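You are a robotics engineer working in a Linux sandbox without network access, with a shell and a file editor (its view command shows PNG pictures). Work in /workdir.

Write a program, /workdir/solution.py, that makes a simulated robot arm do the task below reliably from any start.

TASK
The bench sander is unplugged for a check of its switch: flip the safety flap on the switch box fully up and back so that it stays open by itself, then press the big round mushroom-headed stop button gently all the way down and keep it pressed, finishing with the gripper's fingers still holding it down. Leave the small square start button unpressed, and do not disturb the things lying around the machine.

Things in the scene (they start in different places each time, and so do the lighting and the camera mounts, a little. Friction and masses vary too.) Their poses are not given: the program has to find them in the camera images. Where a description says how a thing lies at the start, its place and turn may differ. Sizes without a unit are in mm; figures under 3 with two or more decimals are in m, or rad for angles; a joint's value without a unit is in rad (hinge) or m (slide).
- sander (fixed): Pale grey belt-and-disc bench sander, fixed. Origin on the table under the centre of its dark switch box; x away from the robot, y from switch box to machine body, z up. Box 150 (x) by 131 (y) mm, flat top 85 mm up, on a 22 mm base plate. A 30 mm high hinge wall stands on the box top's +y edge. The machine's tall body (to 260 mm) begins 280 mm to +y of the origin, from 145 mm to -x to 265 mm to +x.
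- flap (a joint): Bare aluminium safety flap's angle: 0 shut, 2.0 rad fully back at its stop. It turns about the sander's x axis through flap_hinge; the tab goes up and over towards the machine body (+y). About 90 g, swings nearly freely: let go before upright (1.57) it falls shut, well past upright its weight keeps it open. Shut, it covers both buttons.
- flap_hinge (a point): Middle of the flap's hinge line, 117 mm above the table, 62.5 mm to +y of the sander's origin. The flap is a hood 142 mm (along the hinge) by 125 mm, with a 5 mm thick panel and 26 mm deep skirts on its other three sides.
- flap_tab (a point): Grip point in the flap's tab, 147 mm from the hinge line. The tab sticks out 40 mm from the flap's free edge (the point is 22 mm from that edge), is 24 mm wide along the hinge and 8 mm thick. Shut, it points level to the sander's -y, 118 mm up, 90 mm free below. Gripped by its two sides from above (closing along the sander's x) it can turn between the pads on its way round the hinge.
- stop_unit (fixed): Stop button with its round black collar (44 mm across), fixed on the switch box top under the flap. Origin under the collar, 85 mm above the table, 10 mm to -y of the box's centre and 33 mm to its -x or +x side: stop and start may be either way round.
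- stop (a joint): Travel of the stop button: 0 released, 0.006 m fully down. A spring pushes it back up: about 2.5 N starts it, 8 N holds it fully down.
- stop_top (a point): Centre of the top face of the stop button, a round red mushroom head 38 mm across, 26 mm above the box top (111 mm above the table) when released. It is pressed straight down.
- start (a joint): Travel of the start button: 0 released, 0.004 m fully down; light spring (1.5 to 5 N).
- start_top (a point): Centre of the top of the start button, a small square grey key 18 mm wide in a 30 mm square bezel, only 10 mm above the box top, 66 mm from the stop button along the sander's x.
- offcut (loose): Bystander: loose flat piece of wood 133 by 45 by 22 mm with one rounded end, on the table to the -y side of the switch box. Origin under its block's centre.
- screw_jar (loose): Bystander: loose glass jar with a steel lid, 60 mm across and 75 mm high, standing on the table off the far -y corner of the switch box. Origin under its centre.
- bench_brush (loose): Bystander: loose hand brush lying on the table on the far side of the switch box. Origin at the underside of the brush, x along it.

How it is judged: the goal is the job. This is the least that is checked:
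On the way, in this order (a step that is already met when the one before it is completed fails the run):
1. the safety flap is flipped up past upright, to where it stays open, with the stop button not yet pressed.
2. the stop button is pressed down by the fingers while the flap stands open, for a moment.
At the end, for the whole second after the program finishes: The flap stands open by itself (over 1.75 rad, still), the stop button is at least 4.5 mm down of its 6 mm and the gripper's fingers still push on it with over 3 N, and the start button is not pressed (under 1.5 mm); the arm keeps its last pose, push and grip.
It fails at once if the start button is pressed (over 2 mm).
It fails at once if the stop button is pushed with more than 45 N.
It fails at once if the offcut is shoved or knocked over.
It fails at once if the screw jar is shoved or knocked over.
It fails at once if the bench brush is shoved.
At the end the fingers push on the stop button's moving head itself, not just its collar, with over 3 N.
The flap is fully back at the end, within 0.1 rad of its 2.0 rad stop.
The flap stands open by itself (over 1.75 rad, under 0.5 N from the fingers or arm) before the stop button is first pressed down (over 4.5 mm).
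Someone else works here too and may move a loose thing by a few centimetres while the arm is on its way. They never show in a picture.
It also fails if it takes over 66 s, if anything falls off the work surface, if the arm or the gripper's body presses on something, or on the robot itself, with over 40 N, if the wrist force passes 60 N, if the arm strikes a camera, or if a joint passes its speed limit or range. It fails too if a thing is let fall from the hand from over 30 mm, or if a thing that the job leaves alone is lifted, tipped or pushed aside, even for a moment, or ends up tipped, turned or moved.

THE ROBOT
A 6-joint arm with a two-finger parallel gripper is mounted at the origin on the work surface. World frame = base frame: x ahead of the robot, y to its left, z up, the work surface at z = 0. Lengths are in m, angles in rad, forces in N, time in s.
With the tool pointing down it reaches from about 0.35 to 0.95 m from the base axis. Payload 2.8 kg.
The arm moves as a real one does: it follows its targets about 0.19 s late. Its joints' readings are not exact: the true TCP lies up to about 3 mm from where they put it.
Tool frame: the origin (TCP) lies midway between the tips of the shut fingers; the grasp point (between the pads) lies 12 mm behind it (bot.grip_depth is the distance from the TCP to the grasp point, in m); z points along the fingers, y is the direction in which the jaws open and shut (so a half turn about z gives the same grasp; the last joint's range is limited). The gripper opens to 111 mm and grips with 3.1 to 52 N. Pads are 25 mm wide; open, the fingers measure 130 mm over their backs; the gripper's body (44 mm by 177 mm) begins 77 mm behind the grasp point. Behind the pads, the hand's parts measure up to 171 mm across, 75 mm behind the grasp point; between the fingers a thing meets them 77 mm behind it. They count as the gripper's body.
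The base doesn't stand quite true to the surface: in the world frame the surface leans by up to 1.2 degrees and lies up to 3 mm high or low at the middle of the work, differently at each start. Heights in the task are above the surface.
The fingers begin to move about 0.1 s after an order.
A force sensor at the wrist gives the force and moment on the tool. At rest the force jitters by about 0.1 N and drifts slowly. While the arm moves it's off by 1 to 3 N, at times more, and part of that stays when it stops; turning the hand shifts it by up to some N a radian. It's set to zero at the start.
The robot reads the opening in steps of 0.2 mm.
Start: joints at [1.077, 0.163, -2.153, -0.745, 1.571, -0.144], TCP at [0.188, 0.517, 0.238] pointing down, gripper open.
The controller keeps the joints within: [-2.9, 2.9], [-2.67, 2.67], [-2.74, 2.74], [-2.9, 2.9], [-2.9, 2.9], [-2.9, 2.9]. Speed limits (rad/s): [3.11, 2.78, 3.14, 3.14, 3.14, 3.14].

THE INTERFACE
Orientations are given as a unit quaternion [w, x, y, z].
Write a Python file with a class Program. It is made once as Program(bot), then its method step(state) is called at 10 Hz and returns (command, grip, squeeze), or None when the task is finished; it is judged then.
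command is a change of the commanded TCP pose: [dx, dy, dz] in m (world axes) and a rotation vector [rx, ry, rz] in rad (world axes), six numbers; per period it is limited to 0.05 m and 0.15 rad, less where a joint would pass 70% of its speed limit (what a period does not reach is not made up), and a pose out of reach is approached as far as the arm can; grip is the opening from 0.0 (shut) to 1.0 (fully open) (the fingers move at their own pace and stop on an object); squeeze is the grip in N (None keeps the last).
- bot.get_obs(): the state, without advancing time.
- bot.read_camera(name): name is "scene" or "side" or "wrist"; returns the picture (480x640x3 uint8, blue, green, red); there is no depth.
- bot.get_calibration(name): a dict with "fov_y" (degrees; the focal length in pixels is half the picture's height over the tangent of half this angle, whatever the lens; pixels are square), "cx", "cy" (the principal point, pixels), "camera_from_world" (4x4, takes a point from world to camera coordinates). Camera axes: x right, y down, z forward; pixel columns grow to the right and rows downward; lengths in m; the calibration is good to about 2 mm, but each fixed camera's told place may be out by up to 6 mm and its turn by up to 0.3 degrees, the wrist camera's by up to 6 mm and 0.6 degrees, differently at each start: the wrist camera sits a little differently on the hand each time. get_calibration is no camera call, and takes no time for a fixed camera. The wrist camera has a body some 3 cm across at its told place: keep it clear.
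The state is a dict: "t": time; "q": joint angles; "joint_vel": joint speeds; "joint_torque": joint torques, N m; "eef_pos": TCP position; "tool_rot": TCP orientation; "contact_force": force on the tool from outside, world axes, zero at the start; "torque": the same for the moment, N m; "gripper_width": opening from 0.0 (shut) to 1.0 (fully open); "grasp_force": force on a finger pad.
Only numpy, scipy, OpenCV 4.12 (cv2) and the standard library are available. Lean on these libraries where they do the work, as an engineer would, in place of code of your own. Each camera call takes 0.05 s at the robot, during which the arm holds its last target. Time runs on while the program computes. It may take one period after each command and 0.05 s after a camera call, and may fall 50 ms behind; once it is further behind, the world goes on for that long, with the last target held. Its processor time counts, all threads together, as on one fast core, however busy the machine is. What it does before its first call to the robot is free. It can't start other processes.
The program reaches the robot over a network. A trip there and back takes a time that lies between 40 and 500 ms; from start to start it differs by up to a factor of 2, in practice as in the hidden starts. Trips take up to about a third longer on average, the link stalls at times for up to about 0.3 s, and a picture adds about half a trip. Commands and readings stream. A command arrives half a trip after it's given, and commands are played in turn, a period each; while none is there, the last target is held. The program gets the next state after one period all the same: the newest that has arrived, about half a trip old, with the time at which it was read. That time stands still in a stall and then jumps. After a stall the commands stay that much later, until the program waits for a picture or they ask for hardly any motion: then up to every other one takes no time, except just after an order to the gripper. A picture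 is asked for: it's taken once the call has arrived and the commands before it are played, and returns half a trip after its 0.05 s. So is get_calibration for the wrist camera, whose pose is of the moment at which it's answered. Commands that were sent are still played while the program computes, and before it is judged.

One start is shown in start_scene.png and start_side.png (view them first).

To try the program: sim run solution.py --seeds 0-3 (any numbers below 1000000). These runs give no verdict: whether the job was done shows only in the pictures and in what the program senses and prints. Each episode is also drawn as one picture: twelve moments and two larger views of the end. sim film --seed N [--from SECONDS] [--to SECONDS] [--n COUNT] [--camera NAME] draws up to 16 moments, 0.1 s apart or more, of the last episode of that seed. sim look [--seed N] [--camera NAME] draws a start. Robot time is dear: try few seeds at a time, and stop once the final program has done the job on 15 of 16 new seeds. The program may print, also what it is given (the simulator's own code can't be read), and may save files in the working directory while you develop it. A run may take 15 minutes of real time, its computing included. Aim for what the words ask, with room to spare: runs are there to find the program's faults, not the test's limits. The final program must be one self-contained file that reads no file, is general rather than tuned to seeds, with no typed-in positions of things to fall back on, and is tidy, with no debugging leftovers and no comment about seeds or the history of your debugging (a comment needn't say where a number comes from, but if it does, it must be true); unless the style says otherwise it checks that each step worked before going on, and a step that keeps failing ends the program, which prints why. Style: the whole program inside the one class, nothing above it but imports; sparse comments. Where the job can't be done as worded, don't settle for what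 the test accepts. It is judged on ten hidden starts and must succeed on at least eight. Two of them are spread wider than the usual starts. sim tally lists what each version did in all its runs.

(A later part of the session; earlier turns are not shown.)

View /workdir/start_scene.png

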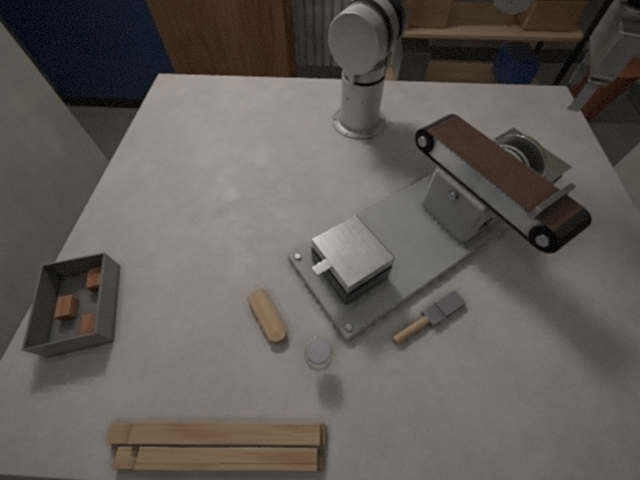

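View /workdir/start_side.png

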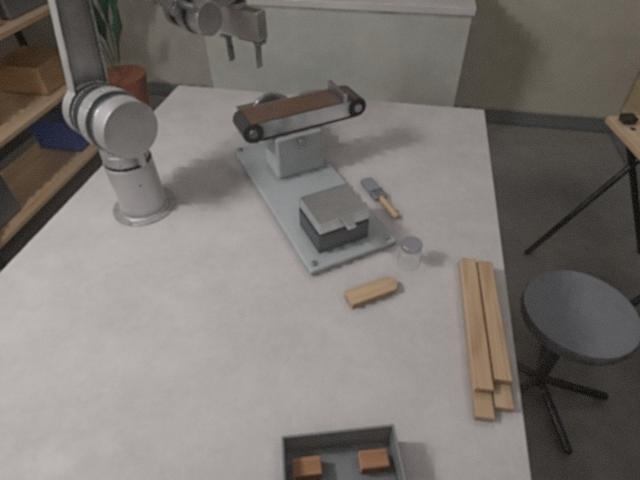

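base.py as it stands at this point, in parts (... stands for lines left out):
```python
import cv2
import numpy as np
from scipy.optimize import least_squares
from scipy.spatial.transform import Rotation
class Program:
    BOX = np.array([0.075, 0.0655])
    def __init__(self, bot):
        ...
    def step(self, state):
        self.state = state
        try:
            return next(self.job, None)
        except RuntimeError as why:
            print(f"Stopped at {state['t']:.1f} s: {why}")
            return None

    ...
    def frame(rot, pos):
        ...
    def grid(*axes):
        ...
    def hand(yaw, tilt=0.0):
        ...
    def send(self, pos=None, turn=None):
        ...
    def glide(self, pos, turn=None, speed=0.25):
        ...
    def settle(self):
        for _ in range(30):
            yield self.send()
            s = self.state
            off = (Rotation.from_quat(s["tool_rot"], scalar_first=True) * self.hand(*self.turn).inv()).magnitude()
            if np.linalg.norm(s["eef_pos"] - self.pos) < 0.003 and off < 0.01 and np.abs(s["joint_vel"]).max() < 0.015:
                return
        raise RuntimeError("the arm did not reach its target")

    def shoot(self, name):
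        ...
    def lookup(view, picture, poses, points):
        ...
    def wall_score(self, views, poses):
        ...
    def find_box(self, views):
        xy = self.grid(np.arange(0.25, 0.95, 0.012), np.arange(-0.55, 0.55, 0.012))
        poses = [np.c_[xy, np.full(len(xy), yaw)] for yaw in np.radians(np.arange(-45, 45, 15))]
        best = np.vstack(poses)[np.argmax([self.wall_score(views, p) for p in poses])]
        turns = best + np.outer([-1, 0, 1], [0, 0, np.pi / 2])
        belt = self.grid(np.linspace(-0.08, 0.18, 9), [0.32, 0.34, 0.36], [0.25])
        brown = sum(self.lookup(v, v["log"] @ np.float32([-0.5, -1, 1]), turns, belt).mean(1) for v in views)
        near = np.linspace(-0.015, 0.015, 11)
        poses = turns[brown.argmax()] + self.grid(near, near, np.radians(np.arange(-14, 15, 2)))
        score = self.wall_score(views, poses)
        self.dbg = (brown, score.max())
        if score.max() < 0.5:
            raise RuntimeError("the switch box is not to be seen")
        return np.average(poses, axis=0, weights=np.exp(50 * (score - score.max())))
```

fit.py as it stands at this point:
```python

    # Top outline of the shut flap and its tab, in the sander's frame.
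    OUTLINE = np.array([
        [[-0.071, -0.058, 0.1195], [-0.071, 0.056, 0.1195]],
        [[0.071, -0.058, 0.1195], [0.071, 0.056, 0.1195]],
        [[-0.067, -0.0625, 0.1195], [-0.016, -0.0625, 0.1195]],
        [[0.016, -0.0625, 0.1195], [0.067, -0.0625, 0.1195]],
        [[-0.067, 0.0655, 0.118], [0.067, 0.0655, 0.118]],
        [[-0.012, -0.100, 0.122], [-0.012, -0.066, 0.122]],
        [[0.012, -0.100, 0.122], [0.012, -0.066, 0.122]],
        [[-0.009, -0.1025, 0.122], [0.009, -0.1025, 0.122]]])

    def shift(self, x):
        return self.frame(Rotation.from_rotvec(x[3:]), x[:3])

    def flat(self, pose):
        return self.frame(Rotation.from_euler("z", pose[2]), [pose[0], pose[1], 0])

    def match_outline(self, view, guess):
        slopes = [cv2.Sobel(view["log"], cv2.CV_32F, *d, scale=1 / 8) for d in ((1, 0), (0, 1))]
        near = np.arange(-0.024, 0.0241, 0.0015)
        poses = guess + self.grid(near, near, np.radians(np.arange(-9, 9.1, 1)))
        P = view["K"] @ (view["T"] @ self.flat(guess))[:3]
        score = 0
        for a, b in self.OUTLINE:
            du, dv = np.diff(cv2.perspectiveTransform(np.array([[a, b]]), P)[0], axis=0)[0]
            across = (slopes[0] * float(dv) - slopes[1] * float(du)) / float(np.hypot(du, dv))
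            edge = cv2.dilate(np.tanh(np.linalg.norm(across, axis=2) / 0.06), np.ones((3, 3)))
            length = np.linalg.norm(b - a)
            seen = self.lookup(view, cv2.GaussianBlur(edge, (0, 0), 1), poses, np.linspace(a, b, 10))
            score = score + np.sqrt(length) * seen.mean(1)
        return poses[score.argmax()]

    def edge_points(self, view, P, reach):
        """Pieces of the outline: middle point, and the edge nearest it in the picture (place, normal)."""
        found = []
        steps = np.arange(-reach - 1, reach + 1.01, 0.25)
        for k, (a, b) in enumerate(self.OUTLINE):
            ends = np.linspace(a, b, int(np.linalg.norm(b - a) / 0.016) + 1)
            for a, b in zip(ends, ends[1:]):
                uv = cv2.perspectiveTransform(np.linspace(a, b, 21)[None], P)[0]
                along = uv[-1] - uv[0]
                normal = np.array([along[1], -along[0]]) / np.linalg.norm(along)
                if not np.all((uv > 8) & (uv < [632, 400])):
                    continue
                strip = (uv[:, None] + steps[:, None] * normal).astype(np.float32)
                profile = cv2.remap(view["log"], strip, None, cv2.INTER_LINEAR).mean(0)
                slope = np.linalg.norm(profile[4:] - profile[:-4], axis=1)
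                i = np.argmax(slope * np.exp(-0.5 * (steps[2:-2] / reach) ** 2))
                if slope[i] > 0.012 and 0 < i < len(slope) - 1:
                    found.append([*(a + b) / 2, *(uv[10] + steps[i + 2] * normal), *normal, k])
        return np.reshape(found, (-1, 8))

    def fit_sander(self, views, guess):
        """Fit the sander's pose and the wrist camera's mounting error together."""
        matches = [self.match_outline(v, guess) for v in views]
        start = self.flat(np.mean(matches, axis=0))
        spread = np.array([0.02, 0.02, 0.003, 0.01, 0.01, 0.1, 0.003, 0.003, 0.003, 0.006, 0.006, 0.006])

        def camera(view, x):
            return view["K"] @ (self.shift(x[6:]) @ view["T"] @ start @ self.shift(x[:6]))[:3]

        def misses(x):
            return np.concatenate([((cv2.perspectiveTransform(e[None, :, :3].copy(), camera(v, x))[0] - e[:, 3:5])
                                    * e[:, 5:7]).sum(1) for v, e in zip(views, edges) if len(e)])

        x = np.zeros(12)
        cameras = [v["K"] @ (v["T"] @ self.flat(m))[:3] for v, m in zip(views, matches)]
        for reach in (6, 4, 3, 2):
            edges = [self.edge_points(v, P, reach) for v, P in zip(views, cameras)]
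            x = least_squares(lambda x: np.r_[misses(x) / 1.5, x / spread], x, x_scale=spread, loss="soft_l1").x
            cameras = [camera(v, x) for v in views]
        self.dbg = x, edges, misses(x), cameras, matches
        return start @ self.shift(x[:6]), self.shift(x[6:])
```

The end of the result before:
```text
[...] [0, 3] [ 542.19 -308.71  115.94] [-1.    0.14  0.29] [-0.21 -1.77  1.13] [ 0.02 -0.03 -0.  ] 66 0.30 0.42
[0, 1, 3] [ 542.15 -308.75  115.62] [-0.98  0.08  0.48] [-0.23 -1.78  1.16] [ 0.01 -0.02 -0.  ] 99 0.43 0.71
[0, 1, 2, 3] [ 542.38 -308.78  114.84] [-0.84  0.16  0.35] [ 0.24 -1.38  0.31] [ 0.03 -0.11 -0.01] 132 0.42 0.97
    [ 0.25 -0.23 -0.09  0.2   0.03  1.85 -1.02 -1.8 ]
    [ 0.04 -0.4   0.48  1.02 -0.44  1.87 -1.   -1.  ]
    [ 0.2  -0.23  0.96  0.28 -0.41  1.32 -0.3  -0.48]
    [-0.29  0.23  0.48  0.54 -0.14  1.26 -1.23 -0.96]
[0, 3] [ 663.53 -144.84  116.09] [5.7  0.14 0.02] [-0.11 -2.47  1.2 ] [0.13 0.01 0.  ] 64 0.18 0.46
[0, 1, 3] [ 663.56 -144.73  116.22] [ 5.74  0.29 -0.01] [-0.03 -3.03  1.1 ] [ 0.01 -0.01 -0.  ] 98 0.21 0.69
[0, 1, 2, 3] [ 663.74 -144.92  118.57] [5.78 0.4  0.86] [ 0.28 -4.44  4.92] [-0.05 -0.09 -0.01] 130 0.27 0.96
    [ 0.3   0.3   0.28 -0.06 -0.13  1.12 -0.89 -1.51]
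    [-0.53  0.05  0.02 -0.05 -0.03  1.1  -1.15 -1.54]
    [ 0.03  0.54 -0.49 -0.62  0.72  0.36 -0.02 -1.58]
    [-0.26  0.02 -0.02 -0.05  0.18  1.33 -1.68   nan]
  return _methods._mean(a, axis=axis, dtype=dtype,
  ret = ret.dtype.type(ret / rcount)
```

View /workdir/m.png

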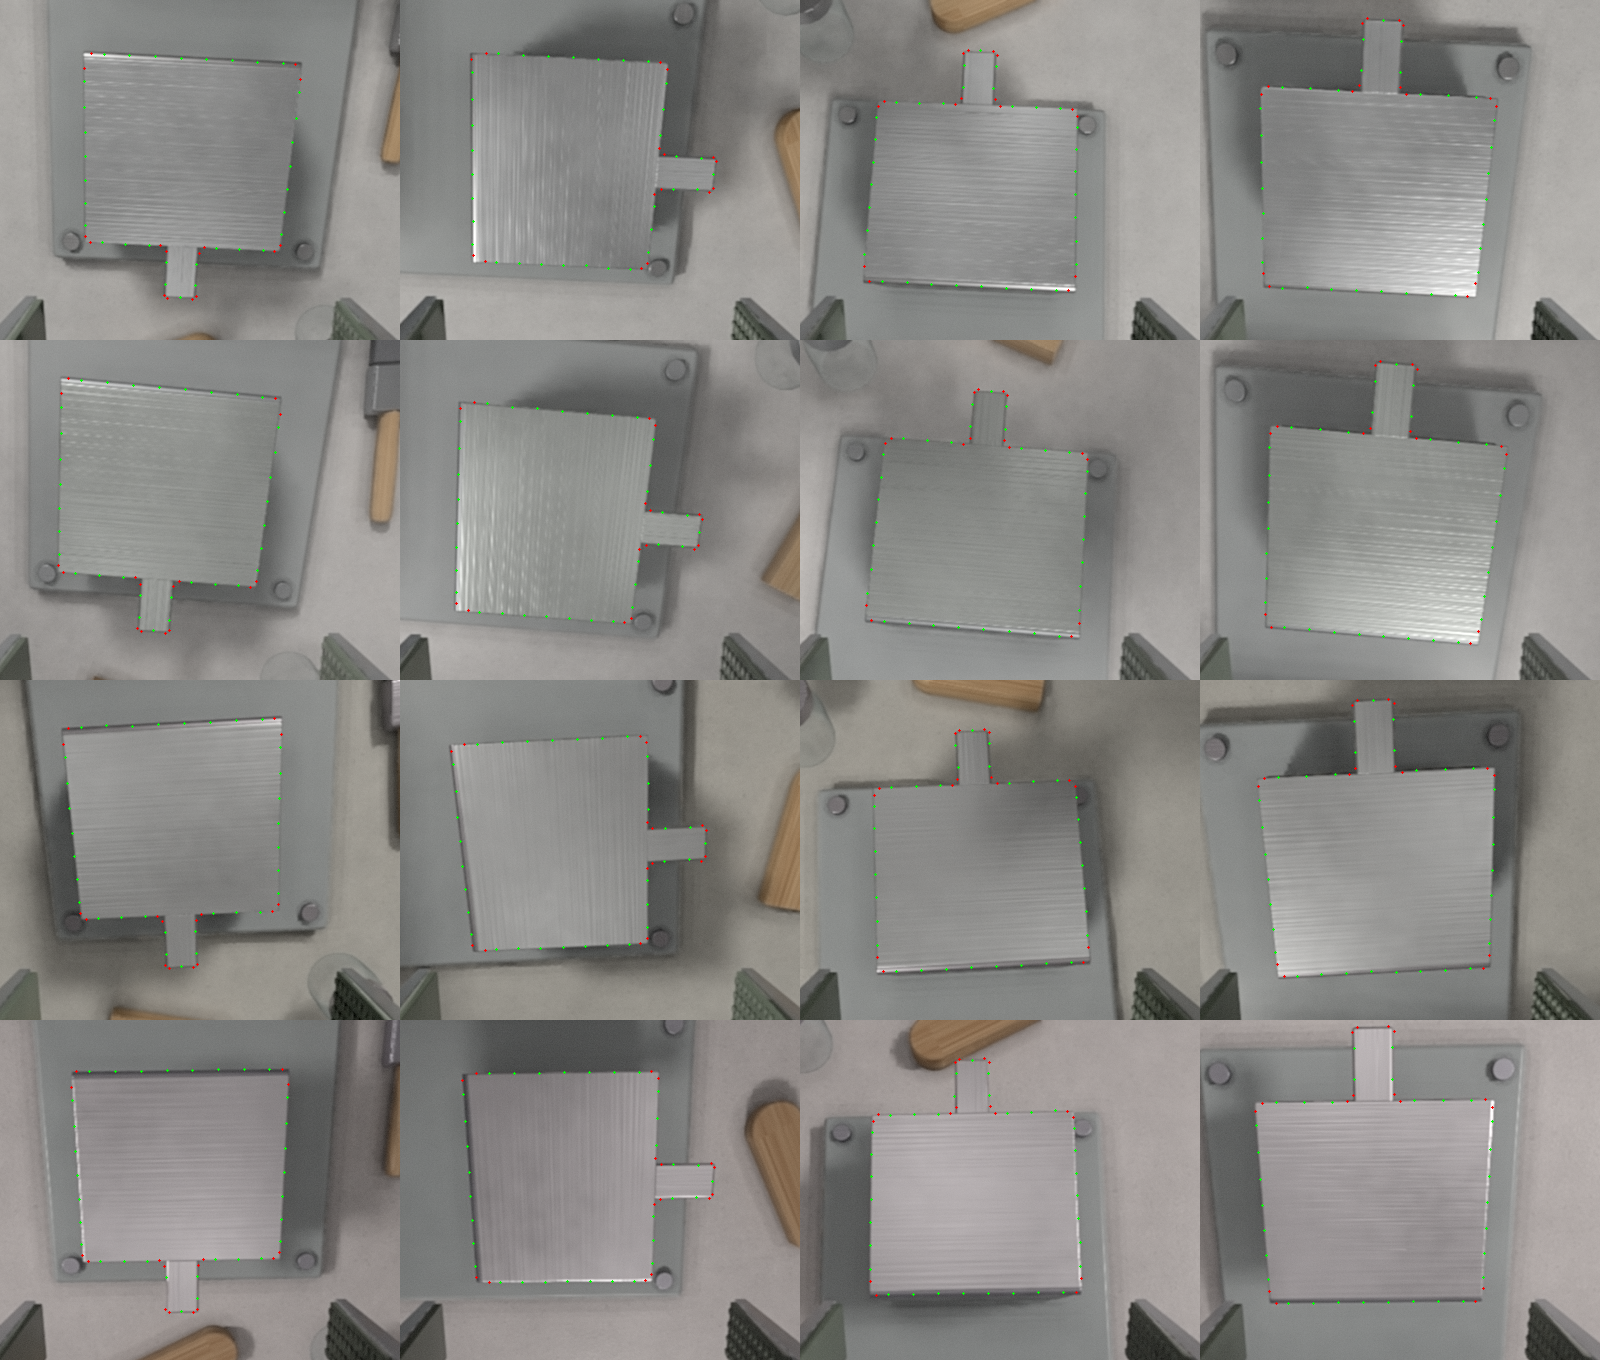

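```bash
cd /workdir; cat > solution.py <<'E'
import cv2
import numpy as np
from scipy.optimize import least_squares
from scipy.spatial.transform import Rotation


class Program:
    """Find the switch box, swing its flap open by the tab, then press and hold the stop button."""

    # Geometry in the sander's frame.
    BOX = np.array([0.075, 0.0655])
    HINGE = np.array([0.0, 0.0625, 0.117])
    STOP_PLACES = np.array([[-0.033, -0.010, 0.111], [0.033, -0.010, 0.111]])
    TAB_WIDTH = 0.024
    # Edges of the shut flap's top and (the last three) of its tab, as they appear in pictures.
    OUTLINE = np.array([
        [[-0.0705, -0.058, 0.1195], [-0.0705, 0.056, 0.1195]],
        [[0.0705, -0.058, 0.1195], [0.0705, 0.056, 0.1195]],
        [[-0.067, -0.062, 0.1195], [-0.016, -0.062, 0.1195]],
        [[0.016, -0.062, 0.1195], [0.067, -0.062, 0.1195]],
        [[-0.067, 0.065, 0.118], [0.067, 0.065, 0.118]],
        [[-0.011, -0.100, 0.122], [-0.011, -0.066, 0.122]],
        [[0.011, -0.100, 0.122], [0.011, -0.066, 0.122]],
        [[-0.009, -0.101, 0.122], [0.009, -0.101, 0.122]]])

    OPENING = 0.111
    GRIP_RADIUS = 0.151
    RELEASE_ANGLE = 1.95
    TRAVEL_HEIGHT = 0.35
    HOLD_FORCE = 12.0

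    def __init__(self, bot):
        self.bot = bot
        self.grip, self.squeeze = 1.0, 8.0
        self.job = self.run()

    def step(self, state):
        self.state = state
        try:
            return next(self.job, None)
        except RuntimeError as why:
            print(f"Stopped at {state['t']:.1f} s: {why}")
            return None

    # The job

    def run(self):
        self.pos = np.array(self.state["eef_pos"])
        self.yaw = Rotation.from_quat(self.state["tool_rot"], scalar_first=True).as_euler("ZYX")[0]
        guess = self.find_box([self.shoot("scene"), self.shoot("side")])
        yield from self.glide(np.r_[self.pos[:2], self.TRAVEL_HEIGHT])
        yield from self.survey(guess)
        for _ in range(2):
            if (yield from self.grip_tab()):
                yield from self.swing_flap()
            button = yield from self.inspect()
            if button is not None:
                break
        else:
            raise RuntimeError("the flap would not stay open")
        yield from self.press(button)

    def survey(self, guess):
        views = []
        for turn, height in ((np.pi / 2, 0.27), (0, 0.27), (-np.pi / 2, 0.25)):
            yaw = min(guess[2] + turn, 2.2)
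            place = self.apply(self.flat(guess), [0, -0.015, height]) - self.hand(yaw).apply([0.035, 0, 0])
            if not views:
                yield from self.glide(np.r_[place[:2], self.TRAVEL_HEIGHT], yaw, speed=0.35)
            yield from self.glide(place, yaw)
            yield from self.settle()
            views.append(self.shoot("wrist"))
        self.sander, self.mount = self.fit_sander(views, guess)
        # The hand works with its camera on the side away from the open flap.
        self.work_yaw = np.arctan2(self.sander[1, 0], self.sander[0, 0]) - np.pi / 2

    def tab_grip(self, angle):
        point = self.HINGE + self.swing(angle).apply([0, -self.GRIP_RADIUS, 0.001])
        return self.apply(self.sander, point) - [0, 0, self.bot.grip_depth]

    def grip_tab(self):
        self.grip = 0.6
        target = self.tab_grip(0)
        yield from self.glide(np.r_[target[:2], self.pos[2]], self.work_yaw)
        yield from self.glide(target + [0, 0, 0.03])
        yield from self.settle()
        self.tare()
        yield from self.glide(target, speed=0.06, limit=10)
        yield from self.settle()
        self.tare()
        self.grip = 0.0
        yield from self.fingers_still()
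        return self.holds_tab()

    def holds_tab(self):
        return abs(self.state["gripper_width"] * self.OPENING - self.TAB_WIDTH) < 0.009

    def swing_flap(self):
        along = self.sander[:3, 0]
        give = self.pos - self.tab_grip(0)
        for u in self.ramp(60):
            if not self.holds_tab():
                return
            if np.linalg.norm(self.force()) > 25:
                raise RuntimeError("the flap resists")
            yield self.send(self.tab_grip(u * self.RELEASE_ANGLE) + give)
        yield from self.settle()

    def inspect(self):
        self.grip = 0.6
        yield from self.fingers_still()
        self.grip = 1.0
        yield from self.glide(np.r_[self.pos[:2], 0.30])
        yield from self.glide(self.apply(self.sander, [0, 0.11, 0.30]))
        yield from self.settle()
        view = self.shoot("wrist")
        P = view["K"] @ (self.mount @ view["T"] @ self.sander)[:3]
        self.last = view, P
        return self.find_stop(view, P)

    def press(self, button):
        self.grip, self.squeeze = 0.0, 20.0
        top = self.apply(self.sander, button)
        yield from self.glide(np.r_[top[:2], self.pos[2]])
        yield from self.glide(top + [0, 0, 0.008], speed=0.15)
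        yield from self.settle()
        self.tare()
        while (push := self.force()[2]) < self.HOLD_FORCE:
            if self.pos[2] < top[2] - 0.018:
                raise RuntimeError("the stop button is not under the fingers")
            depth = 0.003 if push < 2 else 0.0015 if push < 5 else 0.0005
            yield from self.nudge([0, 0, -depth])
            print("  press %.1f cmd %.2f meas %.2f" % (self.state["t"], 1e3 * (self.pos[2] - top[2]), 1e3 * (self.state["eef_pos"][2] - top[2])), self.force().round(1))
        for _ in range(15):
            yield self.send()
        print(self.force())

    # Motion

    @staticmethod
    def hand(yaw):
        return Rotation.from_euler("ZX", [yaw, np.pi])

    @staticmethod
    def ramp(n):
        u = np.linspace(0, 1, n + 1)[1:]
        return u * u * (3 - 2 * u)

    def tare(self):
        self.zero = np.array(self.state["contact_force"])

    def force(self):
        return self.state["contact_force"] - self.zero

    def send(self, pos=None, yaw=None):
        pos = self.pos if pos is None else pos
        yaw = self.yaw if yaw is None else yaw
        command = np.r_[pos - self.pos, 0, 0, yaw - self.yaw]
        self.pos, self.yaw = pos, yaw
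        return command, self.grip, self.squeeze

    def glide(self, pos, yaw=None, speed=0.25, limit=None):
        p0, y0 = self.pos, self.yaw
        dp, dy = pos - p0, 0 if yaw is None else yaw - y0
        for u in self.ramp(int(15 * max(np.linalg.norm(dp) / speed, abs(dy) / 1.3)) + 2):
            if limit and np.linalg.norm(self.force()) > limit:
                raise RuntimeError("the hand met something on its way")
            yield self.send(p0 + u * dp, y0 + u * dy)

    def settle(self):
        for _ in range(40):
            yield self.send()
            s = self.state
            twist = (Rotation.from_quat(s["tool_rot"], scalar_first=True) * self.hand(self.yaw).inv()).magnitude()
            if np.linalg.norm(s["eef_pos"] - self.pos) < 0.003 and twist < 0.01 and np.abs(s["joint_vel"]).max() < 0.015:
                return
        raise RuntimeError("the arm did not reach its target")

    def catch_up(self):
        # This call is answered only once all earlier commands have been played.
        self.bot.get_calibration("wrist")
        yield self.send()

    def nudge(self, by):
        for _ in range(2):
            yield self.send(self.pos + np.divide(by, 2))
        for _ in range(2):
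            yield self.send()
        yield from self.catch_up()

    def fingers_still(self):
        yield from self.nudge([0, 0, 0])
        seen = {}
        for _ in range(40):
            seen[self.state["t"]] = self.state["gripper_width"]
            if len(seen) > 2 and np.ptp(list(seen.values())[-3:]) < 0.003:
                return
            yield self.send()
        raise RuntimeError("the fingers did not come to rest")

    # Vision

    @staticmethod
    def shift(x):
        T = np.eye(4)
        T[:3, :3], T[:3, 3] = Rotation.from_rotvec(x[3:]).as_matrix(), x[:3]
        return T

    def flat(self, pose):
        return self.shift([pose[0], pose[1], 0, 0, 0, pose[2]])

    @staticmethod
    def swing(angle):
        return Rotation.from_rotvec([-angle, 0, 0])

    @staticmethod
    def apply(T, point):
        return T[:3, :3] @ point + T[:3, 3]

    @staticmethod
    def project(P, points):
        return cv2.perspectiveTransform(np.array(points, float)[None], P)[0]

    @staticmethod
    def grid(*axes):
        return np.stack(np.meshgrid(*axes), -1).reshape(-1, len(axes))

    def shoot(self, name):
        image, cal = self.bot.read_camera(name), self.bot.get_calibration(name)
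        f = image.shape[0] / 2 / np.tan(np.radians(cal["fov_y"]) / 2)
        return dict(image=image, T=np.array(cal["camera_from_world"]),
                    K=np.array([[f, 0, cal["cx"]], [0, f, cal["cy"]], [0, 0, 1]]),
                    log=np.log(cv2.GaussianBlur(image.astype(np.float32), (0, 0), 0.8) + 10))

    @staticmethod
    def lookup(view, picture, poses, points):
        """The picture's values at points of the sander, for each of many poses (x, y, yaw)."""
        c, s = np.cos(poses[:, 2:]), np.sin(poses[:, 2:])
        x, y, z = np.transpose(points)
        world = np.stack([poses[:, :1] + c * x - s * y, poses[:, 1:2] + s * x + c * y, 0 * c + z], -1)
        uv = cv2.perspectiveTransform(world.astype(np.float32), view["K"] @ view["T"][:3])
        return cv2.remap(picture, uv, None, cv2.INTER_LINEAR, borderMode=cv2.BORDER_REPLICATE)

    def wall_score(self, views, poses):
        """How much darker the box's visible walls are than the plate below and the skirt above."""
        score = np.zeros(len(poses))
        for view in views:
            grey = view["log"] @ np.float32([1, 1, 1]) / 3
            to_eye = np.linalg.inv(view["T"])[:2, 3] - poses[:, :2]
            bearing = np.arctan2(to_eye[:, 1], to_eye[:, 0]) - poses[:, 2]
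            for n in np.array([[1, 0], [-1, 0], [0, 1], [0, -1]]):
                facing = n[0] * np.cos(bearing) + n[1] * np.sin(bearing) - 0.07 / np.linalg.norm(to_eye, axis=1)
                if facing.max() > 0:
                    points = [[*(self.BOX * (n + u * n[::-1]) + out * n), z]
                              for out, z in ((0, 0.052), (0.022, 0.022), (-0.004, 0.112))
                              for u in np.linspace(-0.8, 0.8, 5)]
                    wall, plate, skirt = self.lookup(view, grey, poses, points).reshape(-1, 3, 5).swapaxes(0, 1)
                    score += facing.clip(0) * (np.minimum(plate, skirt) - wall).clip(-0.3, 0.5).mean(1)
        return score

    def find_box(self, views):
        xy = self.grid(np.arange(0.25, 0.95, 0.012), np.arange(-0.55, 0.55, 0.012))
        poses = [np.c_[xy, np.full(len(xy), yaw)] for yaw in np.radians(np.arange(-45, 45, 15))]
        best = np.vstack(poses)[np.argmax([self.wall_score(views, p) for p in poses])]
        # The box is nearly square: the dark brown belt tells which way the machine faces.
        turns = best + np.outer([-1, 0, 1], [0, 0, np.pi / 2])
        belt = self.grid(np.linspace(-0.08, 0.18, 9), [0.32, 0.34, 0.36], [0.25])
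        brown = sum(self.lookup(v, v["log"] @ np.float32([-0.5, -1, 1]), turns, belt).mean(1) for v in views)
        near = np.linspace(-0.015, 0.015, 11)
        poses = turns[brown.argmax()] + self.grid(near, near, np.radians(np.arange(-14, 15, 2)))
        score = self.wall_score(views, poses)
        if score.max() < 0.4:
            raise RuntimeError("the switch box is not to be seen")
        return np.average(poses, axis=0, weights=np.exp(50 * (score - score.max())))

    def match_outline(self, view, guess):
        slopes = [cv2.Sobel(view["log"], cv2.CV_32F, *d, scale=1 / 8) for d in ((1, 0), (0, 1))]
        near = np.arange(-0.024, 0.0241, 0.0015)
        poses = guess + self.grid(near, near, np.radians(np.arange(-9, 9.1, 1)))
        P = view["K"] @ (view["T"] @ self.flat(guess))[:3]
        score = 0
        for a, b in self.OUTLINE:
            du, dv = np.diff(self.project(P, [a, b]), axis=0)[0].astype(np.float32)
            across = np.linalg.norm(slopes[0] * dv - slopes[1] * du, axis=2) / np.hypot(du, dv)
            edge = cv2.GaussianBlur(cv2.dilate(np.tanh(across / 0.06), np.ones((3, 3))), (0, 0), 1)
            seen = self.lookup(view, edge, poses, np.linspace(a, b, 10)).mean(1)
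            score = score + np.sqrt(np.linalg.norm(b - a)) * seen
        return poses[score.argmax()]

    def edge_points(self, view, P, reach):
        """Rows of: a point of the outline, the edge's pixel, the edge's normal, the side's number."""
        found = []
        steps = np.arange(-reach - 1, reach + 1.01, 0.25)
        for side, (first, last) in enumerate(self.OUTLINE):
            ends = np.linspace(first, last, int(np.linalg.norm(last - first) / 0.016) + 1)
            for a, b in zip(ends, ends[1:]):
                uv = self.project(P, np.linspace(a, b, 21))
                if not np.all((uv > 8) & (uv < [632, 400])):
                    continue
                du, dv = uv[-1] - uv[0]
                normal = np.array([dv, -du]) / np.hypot(du, dv)
                strip = (uv[:, None] + steps[:, None] * normal).astype(np.float32)
                profile = cv2.remap(view["log"], strip, None, cv2.INTER_LINEAR).mean(0)
                slope = np.linalg.norm(profile[4:] - profile[:-4], axis=1)
                i = np.argmax(slope * np.exp(-0.5 * (steps[2:-2] / reach) ** 2))
                if slope[i] > 0.012 and 0 < i < len(slope) - 1:
                    found.append([*(a + b) / 2, *(uv[10] + steps[i + 2] * normal), *normal, side])
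        return np.reshape(found, (-1, 8))

    def fit_sander(self, views, guess):
        """Fit the sander's pose and the wrist camera's mounting error together."""
        matches = [self.match_outline(v, guess) for v in views]
        start = self.flat(np.mean(matches, axis=0))
        spread = np.array([0.02, 0.02, 0.003, 0.01, 0.01, 0.1, 0.003, 0.003, 0.003, 0.006, 0.006, 0.006])

        def camera(view, x):
            return view["K"] @ (self.shift(x[6:]) @ view["T"] @ start @ self.shift(x[:6]))[:3]

        def misses(x):
            return np.concatenate([((self.project(camera(v, x), e[:, :3]) - e[:, 3:5]) * e[:, 5:7]).sum(1)
                                   for v, e in zip(views, edges)])

        x = np.zeros(12)
        cameras = [v["K"] @ (v["T"] @ self.flat(m))[:3] for v, m in zip(views, matches)]
        for reach in (6, 4, 3, 2):
            edges = [self.edge_points(v, P, reach) for v, P in zip(views, cameras)]
            if min(map(len, edges)) < 10:
                raise RuntimeError("the flap is not to be seen")
            x = least_squares(lambda x: np.r_[misses(x) / 1.5, x / spread], x, x_scale=spread, loss="soft_l1").x
            cameras = [camera(v, x) for v in views]
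        good = np.vstack(edges)[np.abs(misses(x)) < 1.2]
        print("  fit", len(good), np.sum(good[:, 7] > 4), (x[:3] * 1e3).round(1), np.degrees(x[3:6]).round(2), (x[6:9] * 1e3).round(1))
        return start @ self.shift(x[:6]), self.shift(x[6:])

    def find_stop(self, view, P):
        """Middle of the red head, found in a plan view (1 mm a pixel) at the height of its top."""
        z = self.STOP_PLACES[0, 2]
        to_plan = np.array([[0.001, 0, -0.08], [0, 0.001, -0.08], [0, 0, z], [0, 0, 1]])
        plan = cv2.warpPerspective(view["log"], P @ to_plan, (160, 160), flags=cv2.INTER_LINEAR | cv2.WARP_INVERSE_MAP)
        red = plan[..., 2] - plan[..., :2].max(2) > 0.3
        count, _, stats, middles = cv2.connectedComponentsWithStats(red.astype(np.uint8))
        for k in range(1, count):
            point = (to_plan @ [*middles[k], 1])[:3]
            print("  red", stats[k], point.round(4))
            if 700 < stats[k, cv2.CC_STAT_AREA] < 1700 and np.linalg.norm(self.STOP_PLACES - point, axis=1).min() < 0.01:
                return point
        return None
E
cat > wrap.py <<'E'


import pickle as _pk
_P = Program
class Program(_P):
    def __init__(s, bot):
        super().__init__(bot); s._log=[]; s._v=[]
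    def shoot(s, n):
        v=super().shoot(n); s._v.append({k:x for k,x in v.items() if k!='log'}); return v
    def step(s, st):
        r=super().step(st)
        g=s.job; ph=g.gi_yieldfrom.__name__ if g.gi_yieldfrom else 'end'
        s._log.append((ph,dict(st),s.pos.copy(),s.grip))
        if r is None:
            S=getattr(s,'sander',np.eye(4)); k='%.3f_%.3f'%(S[0,3],S[1,3])
            _pk.dump(dict(log=s._log,v=s._v,S=S,M=getattr(s,'mount',None)),open('/workdir/d/r'+k+'.pkl','wb'))
            print('saved',k,'yaw %.1f'%np.degrees(np.arctan2(S[1,0],S[0,0])))
        return r
E
cat > pl.py <<'E'
import pickle,sys,numpy as np
np.set_printoptions(precision=1,suppress=True,linewidth=160,floatmode='fixed')
d=pickle.load(open(f'd/r{sys.argv[1]}.pkl','rb'));S=d['S'];R=S[:3,:3];n=int(sys.argv[2])
for i,(ph,s,p,g) in enumerate(d['log']):
    if ph in sys.argv[3:] and i%n==0: print(ph[:6],'%.2f'%s['t'],R.T@(p-S[:3,3])*1e3,R.T@(s['eef_pos']-S[:3,3])*1e3,R.T@s['contact_force'],'w %.1f gf %.1f'%(s['gripper_width']*111,s['grasp_force']),'Mx %.3f'%(R.T@s['torque'])[0])
E
cat solution.py wrap.py > dev.py; sim run dev.py --seeds 1
```

```text
seed 1: ran (27.55 s, 0.49 s of it while the program computed)
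  peaks (forces smoothed over 0.04 s; joint_speed as a share of its limit): {'wrist_N': 19.42, 'joint_speed': 0.39}
  printed:
      fit 98 14 [-0.4 -0.3  0.2] [ 0.48  0.35 -0.04] [-3.7  0.4 -0.1]
    Stopped at 26.1 s: the arm did not reach its target
    saved 0.524_-0.062 yaw 29.8
seed 1 drawn, picture: /workdir/pics/film_44_1.png
1 run
```

```bash
cd /workdir; python3 pl.py 0.524_-0.062 2 grip_tab swing_flap
```

View /workdir/pics/film_44_1.png

```text
grip_t 11.18 [  1.8  17.8 249.7] [  1.7  21.9 251.0] [-0.4  0.4  0.1] w 111.0 gf 0.0 Mx -0.007
grip_t 12.03 [  1.1 -12.3 249.9] [  2.3  22.8 250.1] [-0.0 -0.2  0.1] w 110.1 gf 0.0 Mx 0.001
grip_t 12.22 [  0.1 -52.6 250.3] [  2.4  16.9 247.9] [0.6 1.4 1.0] w 89.5 gf 0.0 Mx 0.068
grip_t 12.42 [ -0.7 -82.7 250.5] [  3.2 -18.9 251.4] [-1.2  0.4  2.1] w 68.3 gf 0.0 Mx -0.004
grip_t 12.62 [ -0.8 -87.4 245.7] [  1.1 -57.4 250.3] [0.6 0.1 0.9] w 66.5 gf 0.0 Mx -0.024
grip_t 12.82 [ -0.6 -87.7 214.5] [ -0.3 -82.2 249.6] [-0.1  0.1  0.8] w 66.5 gf 0.0 Mx -0.054
grip_t 13.02 [ -0.3 -88.0 172.6] [  1.4 -88.6 243.8] [-0.9 -0.2  1.7] w 66.5 gf 0.0 Mx -0.037
grip_t 13.22 [ -0.1 -88.3 141.4] [  2.4 -90.1 212.2] [ 1.3 -1.1  1.9] w 66.5 gf 0.0 Mx -0.003
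grip_t 13.42 [ -0.1 -88.3 136.5] [  2.4 -90.2 171.3] [-1.1 -0.0 -1.0] w 66.5 gf 0.0 Mx 0.004
grip_t 13.62 [ -0.1 -88.3 136.5] [  1.7 -89.5 143.2] [-0.7  0.3 -0.7] w 66.5 gf 0.0 Mx 0.006
grip_t 13.82 [ -0.1 -88.3 136.5] [  1.2 -89.0 138.9] [ 0.2  0.4 -0.3] w 66.5 gf 0.0 Mx -0.011
grip_t 14.03 [ -0.1 -88.4 135.5] [  0.7 -88.7 138.6] [ 0.0  0.4 -0.3] w 66.5 gf 0.0 Mx 0.008
grip_t 14.22 [ -0.1 -88.4 128.7] [  0.5 -88.5 138.2] [-0.1  0.5  0.0] w 66.5 gf 0.0 Mx -0.006
grip_t 14.42 [ -0.0 -88.5 119.0] [  0.4 -88.3 135.1] [-0.5  0.8 -0.3] w 66.5 gf 0.0 Mx -0.001
grip_t 14.62 [  0.0 -88.6 110.3] [  0.4 -88.3 127.2] [0.4 0.9 0.4] w 66.5 gf 0.0 Mx -0.006
grip_t 14.82 [  0.1 -88.6 106.5] [  0.3 -88.2 117.3] [-0.1  0.0  0.3] w 66.5 gf 0.0 Mx -0.008
grip_t 15.02 [  0.1 -88.6 106.5] [  0.3 -88.2 109.9] [-0.7 -0.2  0.2] w 66.5 gf 0.0 Mx -0.003
grip_t 15.22 [  0.1 -88.6 106.5] [  0.4 -88.3 107.3] [-0.5  0.6 -0.1] w 66.5 gf 0.0 Mx -0.026
grip_t 15.43 [  0.1 -88.6 106.5] [  0.5 -88.5 107.5] [-0.2  0.2  0.1] w 66.5 gf 0.0 Mx 0.001
grip_t 15.61 [  0.1 -88.6 106.5] [  0.5 -88.5 107.5] [-0.2  0.5  0.1] w 59.0 gf 0.0 Mx -0.001
grip_t 15.95 [  0.1 -88.6 106.5] [  0.3 -88.5 107.4] [-5.2 -0.6  5.2] w 24.1 gf 8.0 Mx -0.194
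swing_ 16.15 [  0.1 -88.6 106.7] [  0.4 -88.5 107.3] [-7.4  3.1  9.8] w 24.1 gf 8.0 Mx 0.511
swing_ 16.35 [  0.1 -88.6 108.6] [  0.4 -88.5 107.3] [-7.7  3.1  9.7] w 24.1 gf 8.0 Mx 0.502
swing_ 16.56 [  0.1 -88.4 112.3] [  0.4 -88.5 107.3] [-7.7  3.1  9.5] w 24.1 gf 8.0 Mx 0.529
swing_ 16.75 [  0.1 -88.1 117.6] [  0.4 -88.5 107.3] [-7.8  3.2 10.0] w 24.1 gf 8.0 Mx 0.502
swing_ 16.96 [  0.1 -87.4 124.3] [  0.2 -88.3 110.0] [  4.4 -11.0  -0.1] w 24.1 gf 8.0 Mx -2.285
swing_ 17.16 [  0.1 -86.2 132.4] [ -0.0 -87.7 115.6] [14.5 -9.4 -0.4] w 24.1 gf 8.0 Mx -2.127
swing_ 17.35 [  0.1 -84.2 141.6] [ -0.3 -86.6 122.0] [15.8 -8.5 -1.5] w 24.8 gf 8.0 Mx -1.751
swing_ 17.55 [  0.1 -81.3 151.8] [ -0.8 -85.2 129.6] [16.4 -4.1 -1.4] w 25.9 gf 8.0 Mx -1.060
swing_ 17.76 [  0.1 -77.4 162.6] [ -1.9 -83.3 138.6] [16.0 -0.2 -1.1] w 28.3 gf 8.0 Mx -0.289
swing_ 17.96 [  0.1 -72.3 173.8] [ -2.9 -80.7 148.3] [16.2  1.2 -2.1] w 30.5 gf 8.0 Mx 0.001
swing_ 18.15 [  0.1 -65.9 185.2] [ -2.7 -77.2 159.0] [16.3 -0.1 -1.2] w 30.3 gf 8.0 Mx -0.201
swing_ 18.36 [  0.1 -58.1 196.5] [ -2.4 -72.0 170.9] [15.9 -0.2 -0.8] w 29.8 gf 8.0 Mx -0.186
swing_ 18.56 [  0.1 -49.1 207.3] [ -1.8 -65.8 182.7] [15.2  2.1 -2.2] w 29.0 gf 8.0 Mx 0.297
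swing_ 18.75 [  0.1 -38.8 217.5] [ -0.7 -58.7 194.1] [15.6  5.5 -3.8] w 27.0 gf 8.0 Mx 0.977
swing_ 18.96 [  0.1 -27.5 226.8] [  0.4 -49.8 206.2] [16.1  5.4 -5.9] w 25.0 gf 8.0 Mx 0.963
swing_ 19.16 [  0.1 -15.3 235.0] [  0.8 -39.9 216.9] [14.4  3.1 -4.9] w 24.8 gf 8.0 Mx 0.581
swing_ 19.36 [  0.1  -2.4 241.9] [  1.1 -28.9 226.6] [16.0  1.6 -3.5] w 24.3 gf 8.0 Mx 0.249
swing_ 19.54 [  0.1  11.0 247.5] [  1.3 -18.2 234.6] [12.7 -1.0 -1.1] w 24.1 gf 8.0 Mx -0.133
swing_ 19.75 [  0.1  24.4 251.7] [  1.5  -5.3 242.3] [ 9.4 -2.6  2.4] w 24.1 gf 8.0 Mx -0.509
swing_ 19.95 [  0.1  37.8 254.5] [  1.6   7.4 248.4] [ 9.1 -2.5  4.7] w 24.1 gf 8.0 Mx -0.679
swing_ 20.16 [  0.1  50.8 256.1] [  1.8  20.8 253.2] [ 6.6 -2.2  9.0] w 24.1 gf 8.0 Mx -0.816
swing_ 20.36 [  0.1  63.1 256.5] [  1.9  33.6 256.5] [ 3.9 -2.6 11.9] w 24.3 gf 8.0 Mx -0.854
swing_ 20.55 [  0.1  74.6 256.0] [  2.0  45.6 258.2] [ 1.7 -2.7 14.6] w 24.3 gf 8.1 Mx -0.768
swing_ 20.76 [  0.1  85.1 254.8] [  2.1  58.5 258.5] [ 0.0 -1.5 14.9] w 24.3 gf 8.1 Mx -0.534
swing_ 20.95 [  0.1  94.4 253.1] [  2.0  69.8 257.6] [ 2.0 -0.5 14.6] w 24.3 gf 8.0 Mx -0.266
swing_ 21.15 [  0.1 102.3 251.1] [  1.8  80.7 255.9] [ 8.4  1.2 14.0] w 24.1 gf 7.9 Mx -0.037
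swing_ 21.36 [  0.1 108.8 249.2] [  1.7  90.7 253.7] [10.2  2.1 14.6] w 24.1 gf 7.9 Mx 0.182
swing_ 21.56 [  0.1 113.8 247.5] [  1.7  98.6 251.6] [ 9.7  2.7 14.8] w 24.1 gf 7.9 Mx 0.307
swing_ 21.75 [  0.1 117.2 246.2] [  1.7 104.7 249.7] [ 9.6  3.3 14.7] w 24.1 gf 7.9 Mx 0.428
swing_ 21.96 [  0.1 119.0 245.5] [  1.7 109.8 247.8] [ 9.5  4.3 14.2] w 24.1 gf 7.9 Mx 0.543
swing_ 22.14 [  0.1 119.2 245.4] [  1.7 112.7 246.7] [10.0  4.6 14.0] w 24.1 gf 7.9 Mx 0.598
swing_ 22.36 [  0.1 119.2 245.4] [  1.7 114.5 246.0] [ 9.5  4.5 14.5] w 24.1 gf 7.9 Mx 0.646
swing_ 22.55 [  0.1 119.2 245.4] [  1.6 114.8 245.9] [ 9.2  4.7 14.7] w 24.1 gf 7.9 Mx 0.622
swing_ 22.76 [  0.1 119.2 245.4] [  1.7 114.8 245.9] [ 9.3  4.5 14.8] w 24.1 gf 7.9 Mx 0.633
swing_ 22.96 [  0.1 119.2 245.4] [  1.7 114.8 245.9] [ 9.2  4.9 14.8] w 24.1 gf 7.9 Mx 0.634
swing_ 23.15 [  0.1 119.2 245.4] [  1.6 114.8 245.8] [ 9.1  4.8 14.9] w 24.1 gf 7.9 Mx 0.635
swing_ 23.35 [  0.1 119.2 245.4] [  1.7 114.8 245.9] [ 9.3  4.7 14.8] w 24.1 gf 7.9 Mx 0.645
swing_ 23.55 [  0.1 119.2 245.4] [  1.7 114.8 245.9] [ 9.5  4.7 15.0] w 24.1 gf 7.9 Mx 0.628
swing_ 23.75 [  0.1 119.2 245.4] [  1.7 114.8 245.9] [ 9.4  4.8 14.7] w 24.1 gf 7.9 Mx 0.631
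swing_ 23.96 [  0.1 119.2 245.4] [  1.7 114.8 245.9] [ 9.5  4.6 14.5] w 24.1 gf 7.9 Mx 0.634
swing_ 24.16 [  0.1 119.2 245.4] [  1.7 114.8 245.9] [ 9.2  4.6 14.8] w 24.1 gf 7.9 Mx 0.632
swing_ 24.34 [  0.1 119.2 245.4] [  1.7 114.8 245.9] [ 9.4  4.7 14.7] w 24.1 gf 7.9 Mx 0.628
swing_ 24.56 [  0.1 119.2 245.4] [  1.7 114.8 245.9] [ 9.4  4.7 14.7] w 24.1 gf 7.9 Mx 0.631
swing_ 24.75 [  0.1 119.2 245.4] [  1.7 114.8 245.9] [ 9.5  4.8 14.6] w 24.1 gf 7.9 Mx 0.625
swing_ 24.96 [  0.1 119.2 245.4] [  1.7 114.8 245.9] [ 9.7  4.8 15.0] w 24.1 gf 7.9 Mx 0.632
swing_ 25.15 [  0.1 119.2 245.4] [  1.6 114.8 245.9] [ 9.2  4.6 14.8] w 24.1 gf 7.9 Mx 0.623
swing_ 25.35 [  0.1 119.2 245.4] [  1.7 114.8 245.9] [ 9.2  4.4 14.7] w 24.1 gf 7.9 Mx 0.641
swing_ 25.55 [  0.1 119.2 245.4] [  1.6 114.8 245.9] [ 9.4  4.7 14.4] w 24.1 gf 7.9 Mx 0.625
swing_ 25.75 [  0.1 119.2 245.4] [  1.7 114.8 245.9] [ 9.4  4.8 14.7] w 24.1 gf 7.9 Mx 0.633
swing_ 25.96 [  0.1 119.2 245.4] [  1.7 114.8 245.9] [ 9.4  4.8 14.6] w 24.1 gf 7.9 Mx 0.626
```

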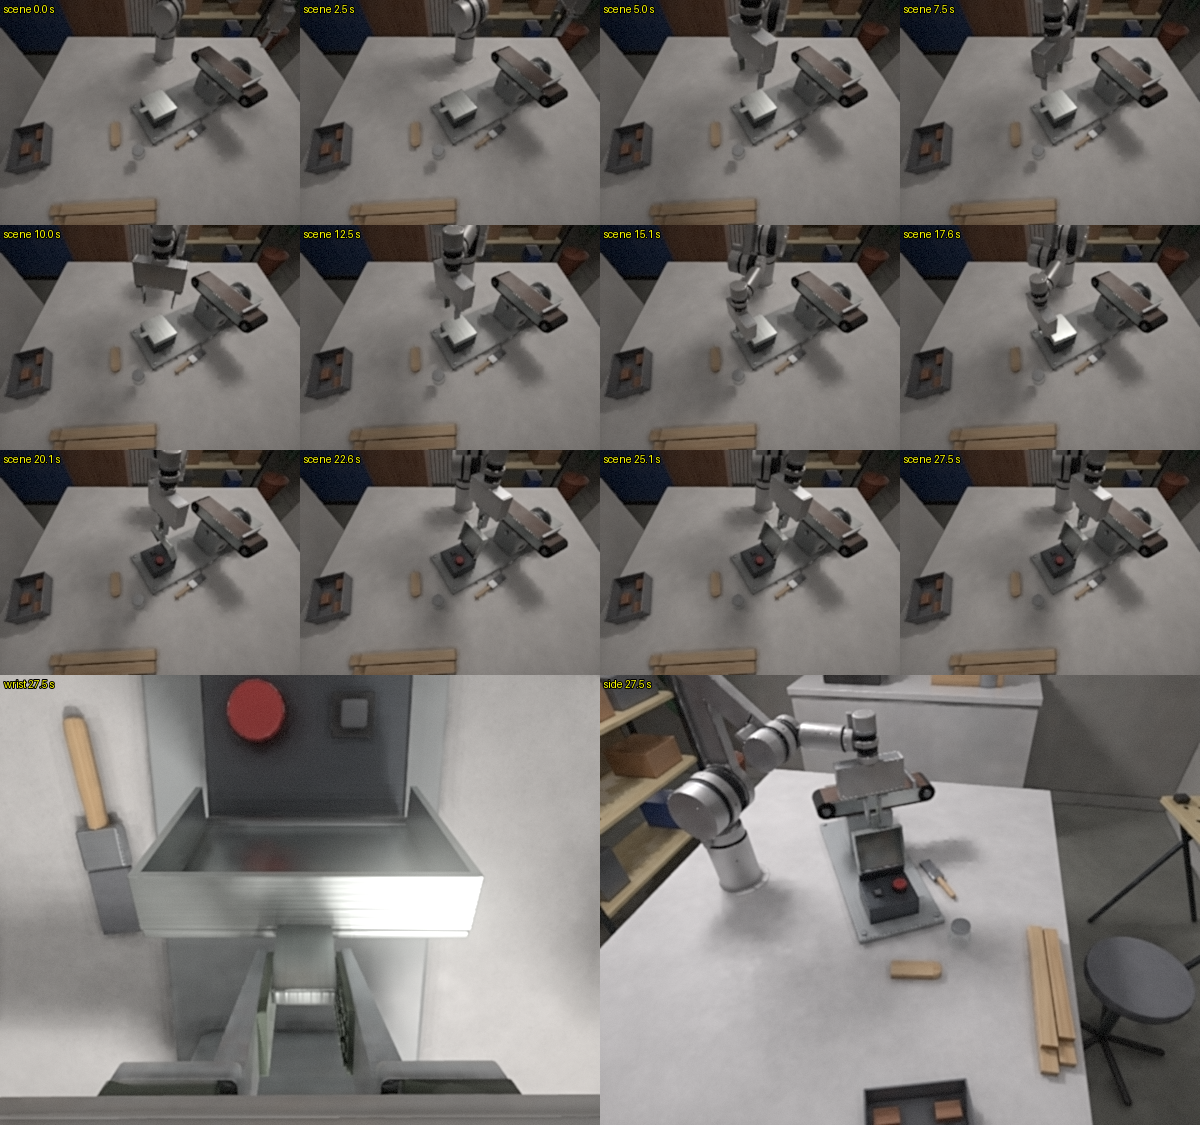

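```bash
cd /workdir; cat > t3.py <<'E'
import pickle,numpy as np
from scipy.spatial.transform import Rotation as Ro
np.set_printoptions(precision=1,suppress=True,linewidth=160,floatmode='fixed')
d=pickle.load(open('d/r0.524_-0.062.pkl','rb'));S=d['S'];R=S[:3,:3]
H=Ro.from_euler('ZX',[np.arctan2(S[1,0],S[0,0])-np.pi/2,np.pi])
for i,(ph,s,p,g) in enumerate(d['log']):
    if 11<s['t']<23 and i%3==0: print('%.2f'%s['t'],R.T@(Ro.from_quat(s['tool_rot'],scalar_first=True)*H.inv()).as_rotvec()*1e3,s['q']*1e3,s['joint_vel']*1e3,R.T@s['contact_force'])
E
python3 t3.py
```

```text
11.18 [-1.4 -0.2 81.0] [ -236.9    68.5 -2216.6  -715.6  1570.8   732.5] [12.6 14.2  1.3 -0.5 -1.1 12.6] [-0.4  0.4  0.1]
12.12 [ 2.3  3.3 81.8] [ -235.2    73.7 -2216.5  -715.6  1570.8   733.4] [-19.5  58.5   5.5   6.9   0.8   1.0] [ 0.5  0.7 -0.3]
12.42 [-4.2 -3.1 52.8] [ -290.1   125.2 -2154.4  -714.0  1570.8   707.6] [-272.8  262.6  314.6   75.3   -1.2 -106.6] [-1.2  0.4  2.1]
12.72 [0.2 0.3 9.6] [ -359.2   200.5 -2063.0  -692.3  1570.8   681.7] [-141.8  166.9  215.1   62.5   -0.1  -49.8] [-1.5 -0.7  1.0]
13.02 [-4.6 -3.7  0.6] [ -374.2   234.1 -2046.2  -715.4  1570.8   675.7] [  -3.6  196.8  -82.2 -400.2   -0.4   -2.2] [-0.9 -0.2  1.7]
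13.32 [-3.8 -3.1  0.6] [ -374.5   342.8 -2104.5  -881.4  1570.8   675.3] [  -1.0  447.1 -188.9 -605.0   -3.7    0.5] [ 1.2  1.2 -0.6]
13.62 [2.1 1.6 0.5] [ -374.7   445.7 -2140.1 -1012.3  1570.8   675.3] [   0.5  169.6  -66.6 -224.7   -0.4    1.3] [-0.7  0.3 -0.7]
13.92 [-1.8 -1.4  0.2] [ -375.0   455.8 -2150.0 -1037.2  1570.8   675.3] [ -0.6  -3.2 -12.6 -16.9  -2.6   0.1] [-0.0  0.9  0.0]
14.22 [-1.5 -1.2  0.1] [ -375.1   456.4 -2151.8 -1039.3  1570.8   675.2] [  0.3  15.3  -0.4 -12.3  -0.4  -2.3] [-0.1  0.5  0.0]
14.53 [-0.6 -0.5 -0.1] [ -375.2   472.2 -2155.4 -1057.5  1570.8   675.3] [  -0.7   94.1  -20.4 -110.7   -2.2   -0.3] [-0.3  1.3  0.1]
14.82 [ 0.7  0.6 -0.0] [ -375.2   507.6 -2161.9 -1097.9  1570.8   675.3] [   1.0  120.5  -19.7 -135.5   -0.9   -0.3] [-0.1  0.0  0.3]
15.12 [ 1.1  0.8 -0.0] [ -375.2   532.1 -2165.6 -1125.6  1570.8   675.2] [ -0.3  36.0  -6.9 -44.1   2.3   1.3] [-0.7  0.5  0.0]
15.43 [-0.4 -0.4 -0.0] [ -375.2   534.0 -2166.0 -1129.7  1570.8   675.3] [ 0.7 -1.2 -1.2 -1.8  0.7 -4.0] [-0.2  0.2  0.1]
15.72 [-0.4 -0.4 -0.1] [ -375.2   534.0 -2166.1 -1129.8  1570.8   675.3] [ 0.0 -1.4 -1.6 -0.1  1.6  1.6] [-0.3  0.2  0.1]
16.15 [-0.6 -0.1 -0.1] [ -375.2   534.5 -2166.3 -1130.5  1570.4   675.3] [ 0.3  0.2 -1.3 -1.3  0.9 -2.6] [-7.4  3.1  9.8]
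16.45 [-0.6 -0.0 -0.1] [ -375.2   534.5 -2166.3 -1130.6  1570.4   675.3] [ 1.7  1.1  1.2  0.5 -0.4  1.4] [-7.6  3.0  9.8]
16.75 [-0.7 -0.1 -0.1] [ -375.2   534.5 -2166.2 -1130.6  1570.4   675.3] [ 1.9 -1.2 -1.7  0.6  0.2  0.7] [-7.8  3.2 10.0]
17.06 [-0.5 -0.4 -0.0] [ -375.2   519.7 -2166.0 -1115.5  1570.8   675.2] [  3.9 -77.3  -3.6  73.2   3.9   1.0] [  8.3 -10.2  -0.8]
17.35 [ 1.1 -2.0 -0.0] [ -375.1   493.8 -2165.5 -1088.9  1573.0   675.4] [  2.1 -95.7  16.1 119.5  24.5  -0.5] [15.8 -8.5 -1.5]
17.66 [ 4.8 -2.0 -0.4] [ -375.0   458.9 -2163.7 -1049.3  1575.4   675.9] [   1.7 -126.3    3.5  139.5   11.1   23.7] [15.5 -2.0 -1.2]
17.96 [ 7.9 -1.6 -3.6] [ -373.9   418.0 -2163.1 -1005.1  1576.9   680.2] [  18.1 -148.4    7.7  147.3    2.6   20.4] [16.2  1.2 -2.1]
18.26 [ 6.8 -2.3 -3.9] [ -366.7   371.3 -2162.3  -958.9  1576.8   687.7] [  27.3 -160.4   -2.0  161.0   -1.7   29.2] [16.8 -0.6 -0.4]
18.56 [ 6.3 -2.8 -3.5] [ -355.8   321.3 -2162.5  -909.9  1577.0   698.2] [  43.5 -169.8    0.7  165.3   -0.3   40.9] [15.2  2.1 -2.2]
18.86 [ 6.5 -5.4 -2.6] [ -340.7   269.7 -2162.6  -860.1  1579.1   712.4] [  57.0 -173.8   -2.0  160.4    8.3   53.8] [15.9  8.5 -6.4]
19.16 [ 4.4 -7.0 -3.1] [ -322.8   217.3 -2169.8  -817.7  1578.9   730.9] [  65.2 -170.8  -31.0  134.7   -2.5   67.1] [14.4  3.1 -4.9]
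19.45 [ 2.6 -8.4 -3.8] [ -302.0   167.9 -2180.5  -781.4  1578.6   752.3] [  75.8 -165.1  -42.2  110.0   -3.3   79.5] [14.2  0.1 -1.4]
19.75 [ 0.9 -9.5 -4.6] [ -277.7   120.4 -2194.9  -750.6  1578.2   777.5] [  85.7 -152.0  -53.4   88.0   -2.1   85.2] [ 9.4 -2.6  2.4]
20.05 [-2.1 -9.8 -5.2] [ -250.7    78.2 -2212.4  -728.4  1576.1   805.1] [  91.4 -132.3  -60.0   58.4   -5.8   95.8] [ 7.4 -2.3  6.3]
20.36 [ -5.0 -10.2  -5.7] [ -221.4    41.6 -2232.8  -714.4  1573.9   834.8] [  95.6 -108.3  -70.5   30.9   -6.7   94.1] [ 3.9 -2.6 11.9]
20.66 [ -5.8 -10.2  -6.1] [ -192.8    13.4 -2254.6  -708.6  1573.0   863.7] [ 95.2 -78.4 -76.0   9.6   0.4  92.5] [ 0.2 -2.2 14.8]
20.95 [-4.2 -9.0 -5.8] [ -165.9    -6.6 -2276.0  -708.2  1573.1   890.4] [ 87.7 -58.4 -69.2  -3.4   1.0  86.3] [ 2.0 -0.5 14.6]
21.26 [-0.2 -5.2 -4.7] [ -139.8   -20.9 -2296.1  -708.6  1573.8   915.4] [ 77.5 -37.8 -61.9 -22.8   0.8  77.1] [12.0  2.6 14.4]
21.56 [ 0.3 -4.7 -4.5] [ -119.2   -28.8 -2314.3  -718.3  1573.8   935.8] [ 56.9 -16.7 -54.7 -33.3   0.1  58.0] [ 9.7  2.7 14.8]
21.86 [ 0.6 -4.3 -4.2] [ -103.8   -32.8 -2328.4  -727.8  1573.8   951.0] [ 41.0  -9.3 -39.1 -29.8   0.6  42.8] [ 9.6  4.1 15.3]
22.14 [ 1.0 -3.9 -4.1] [  -94.8   -34.3 -2336.8  -734.3  1573.8   959.8] [ 21.5  -3.2 -22.5 -15.4  -1.8  20.6] [10.0  4.6 14.0]
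22.45 [ 1.0 -3.8 -4.0] [  -91.4   -34.7 -2340.1  -737.1  1573.8   963.2] [ 2.0 -0.2  0.4 -1.2 -0.6  4.8] [ 9.4  4.6 14.5]
22.76 [ 1.0 -3.9 -4.1] [  -91.2   -34.8 -2340.2  -737.3  1573.8   963.4] [-1.9  1.6  2.8 -1.3 -2.7  2.7] [ 9.3  4.5 14.8]
```

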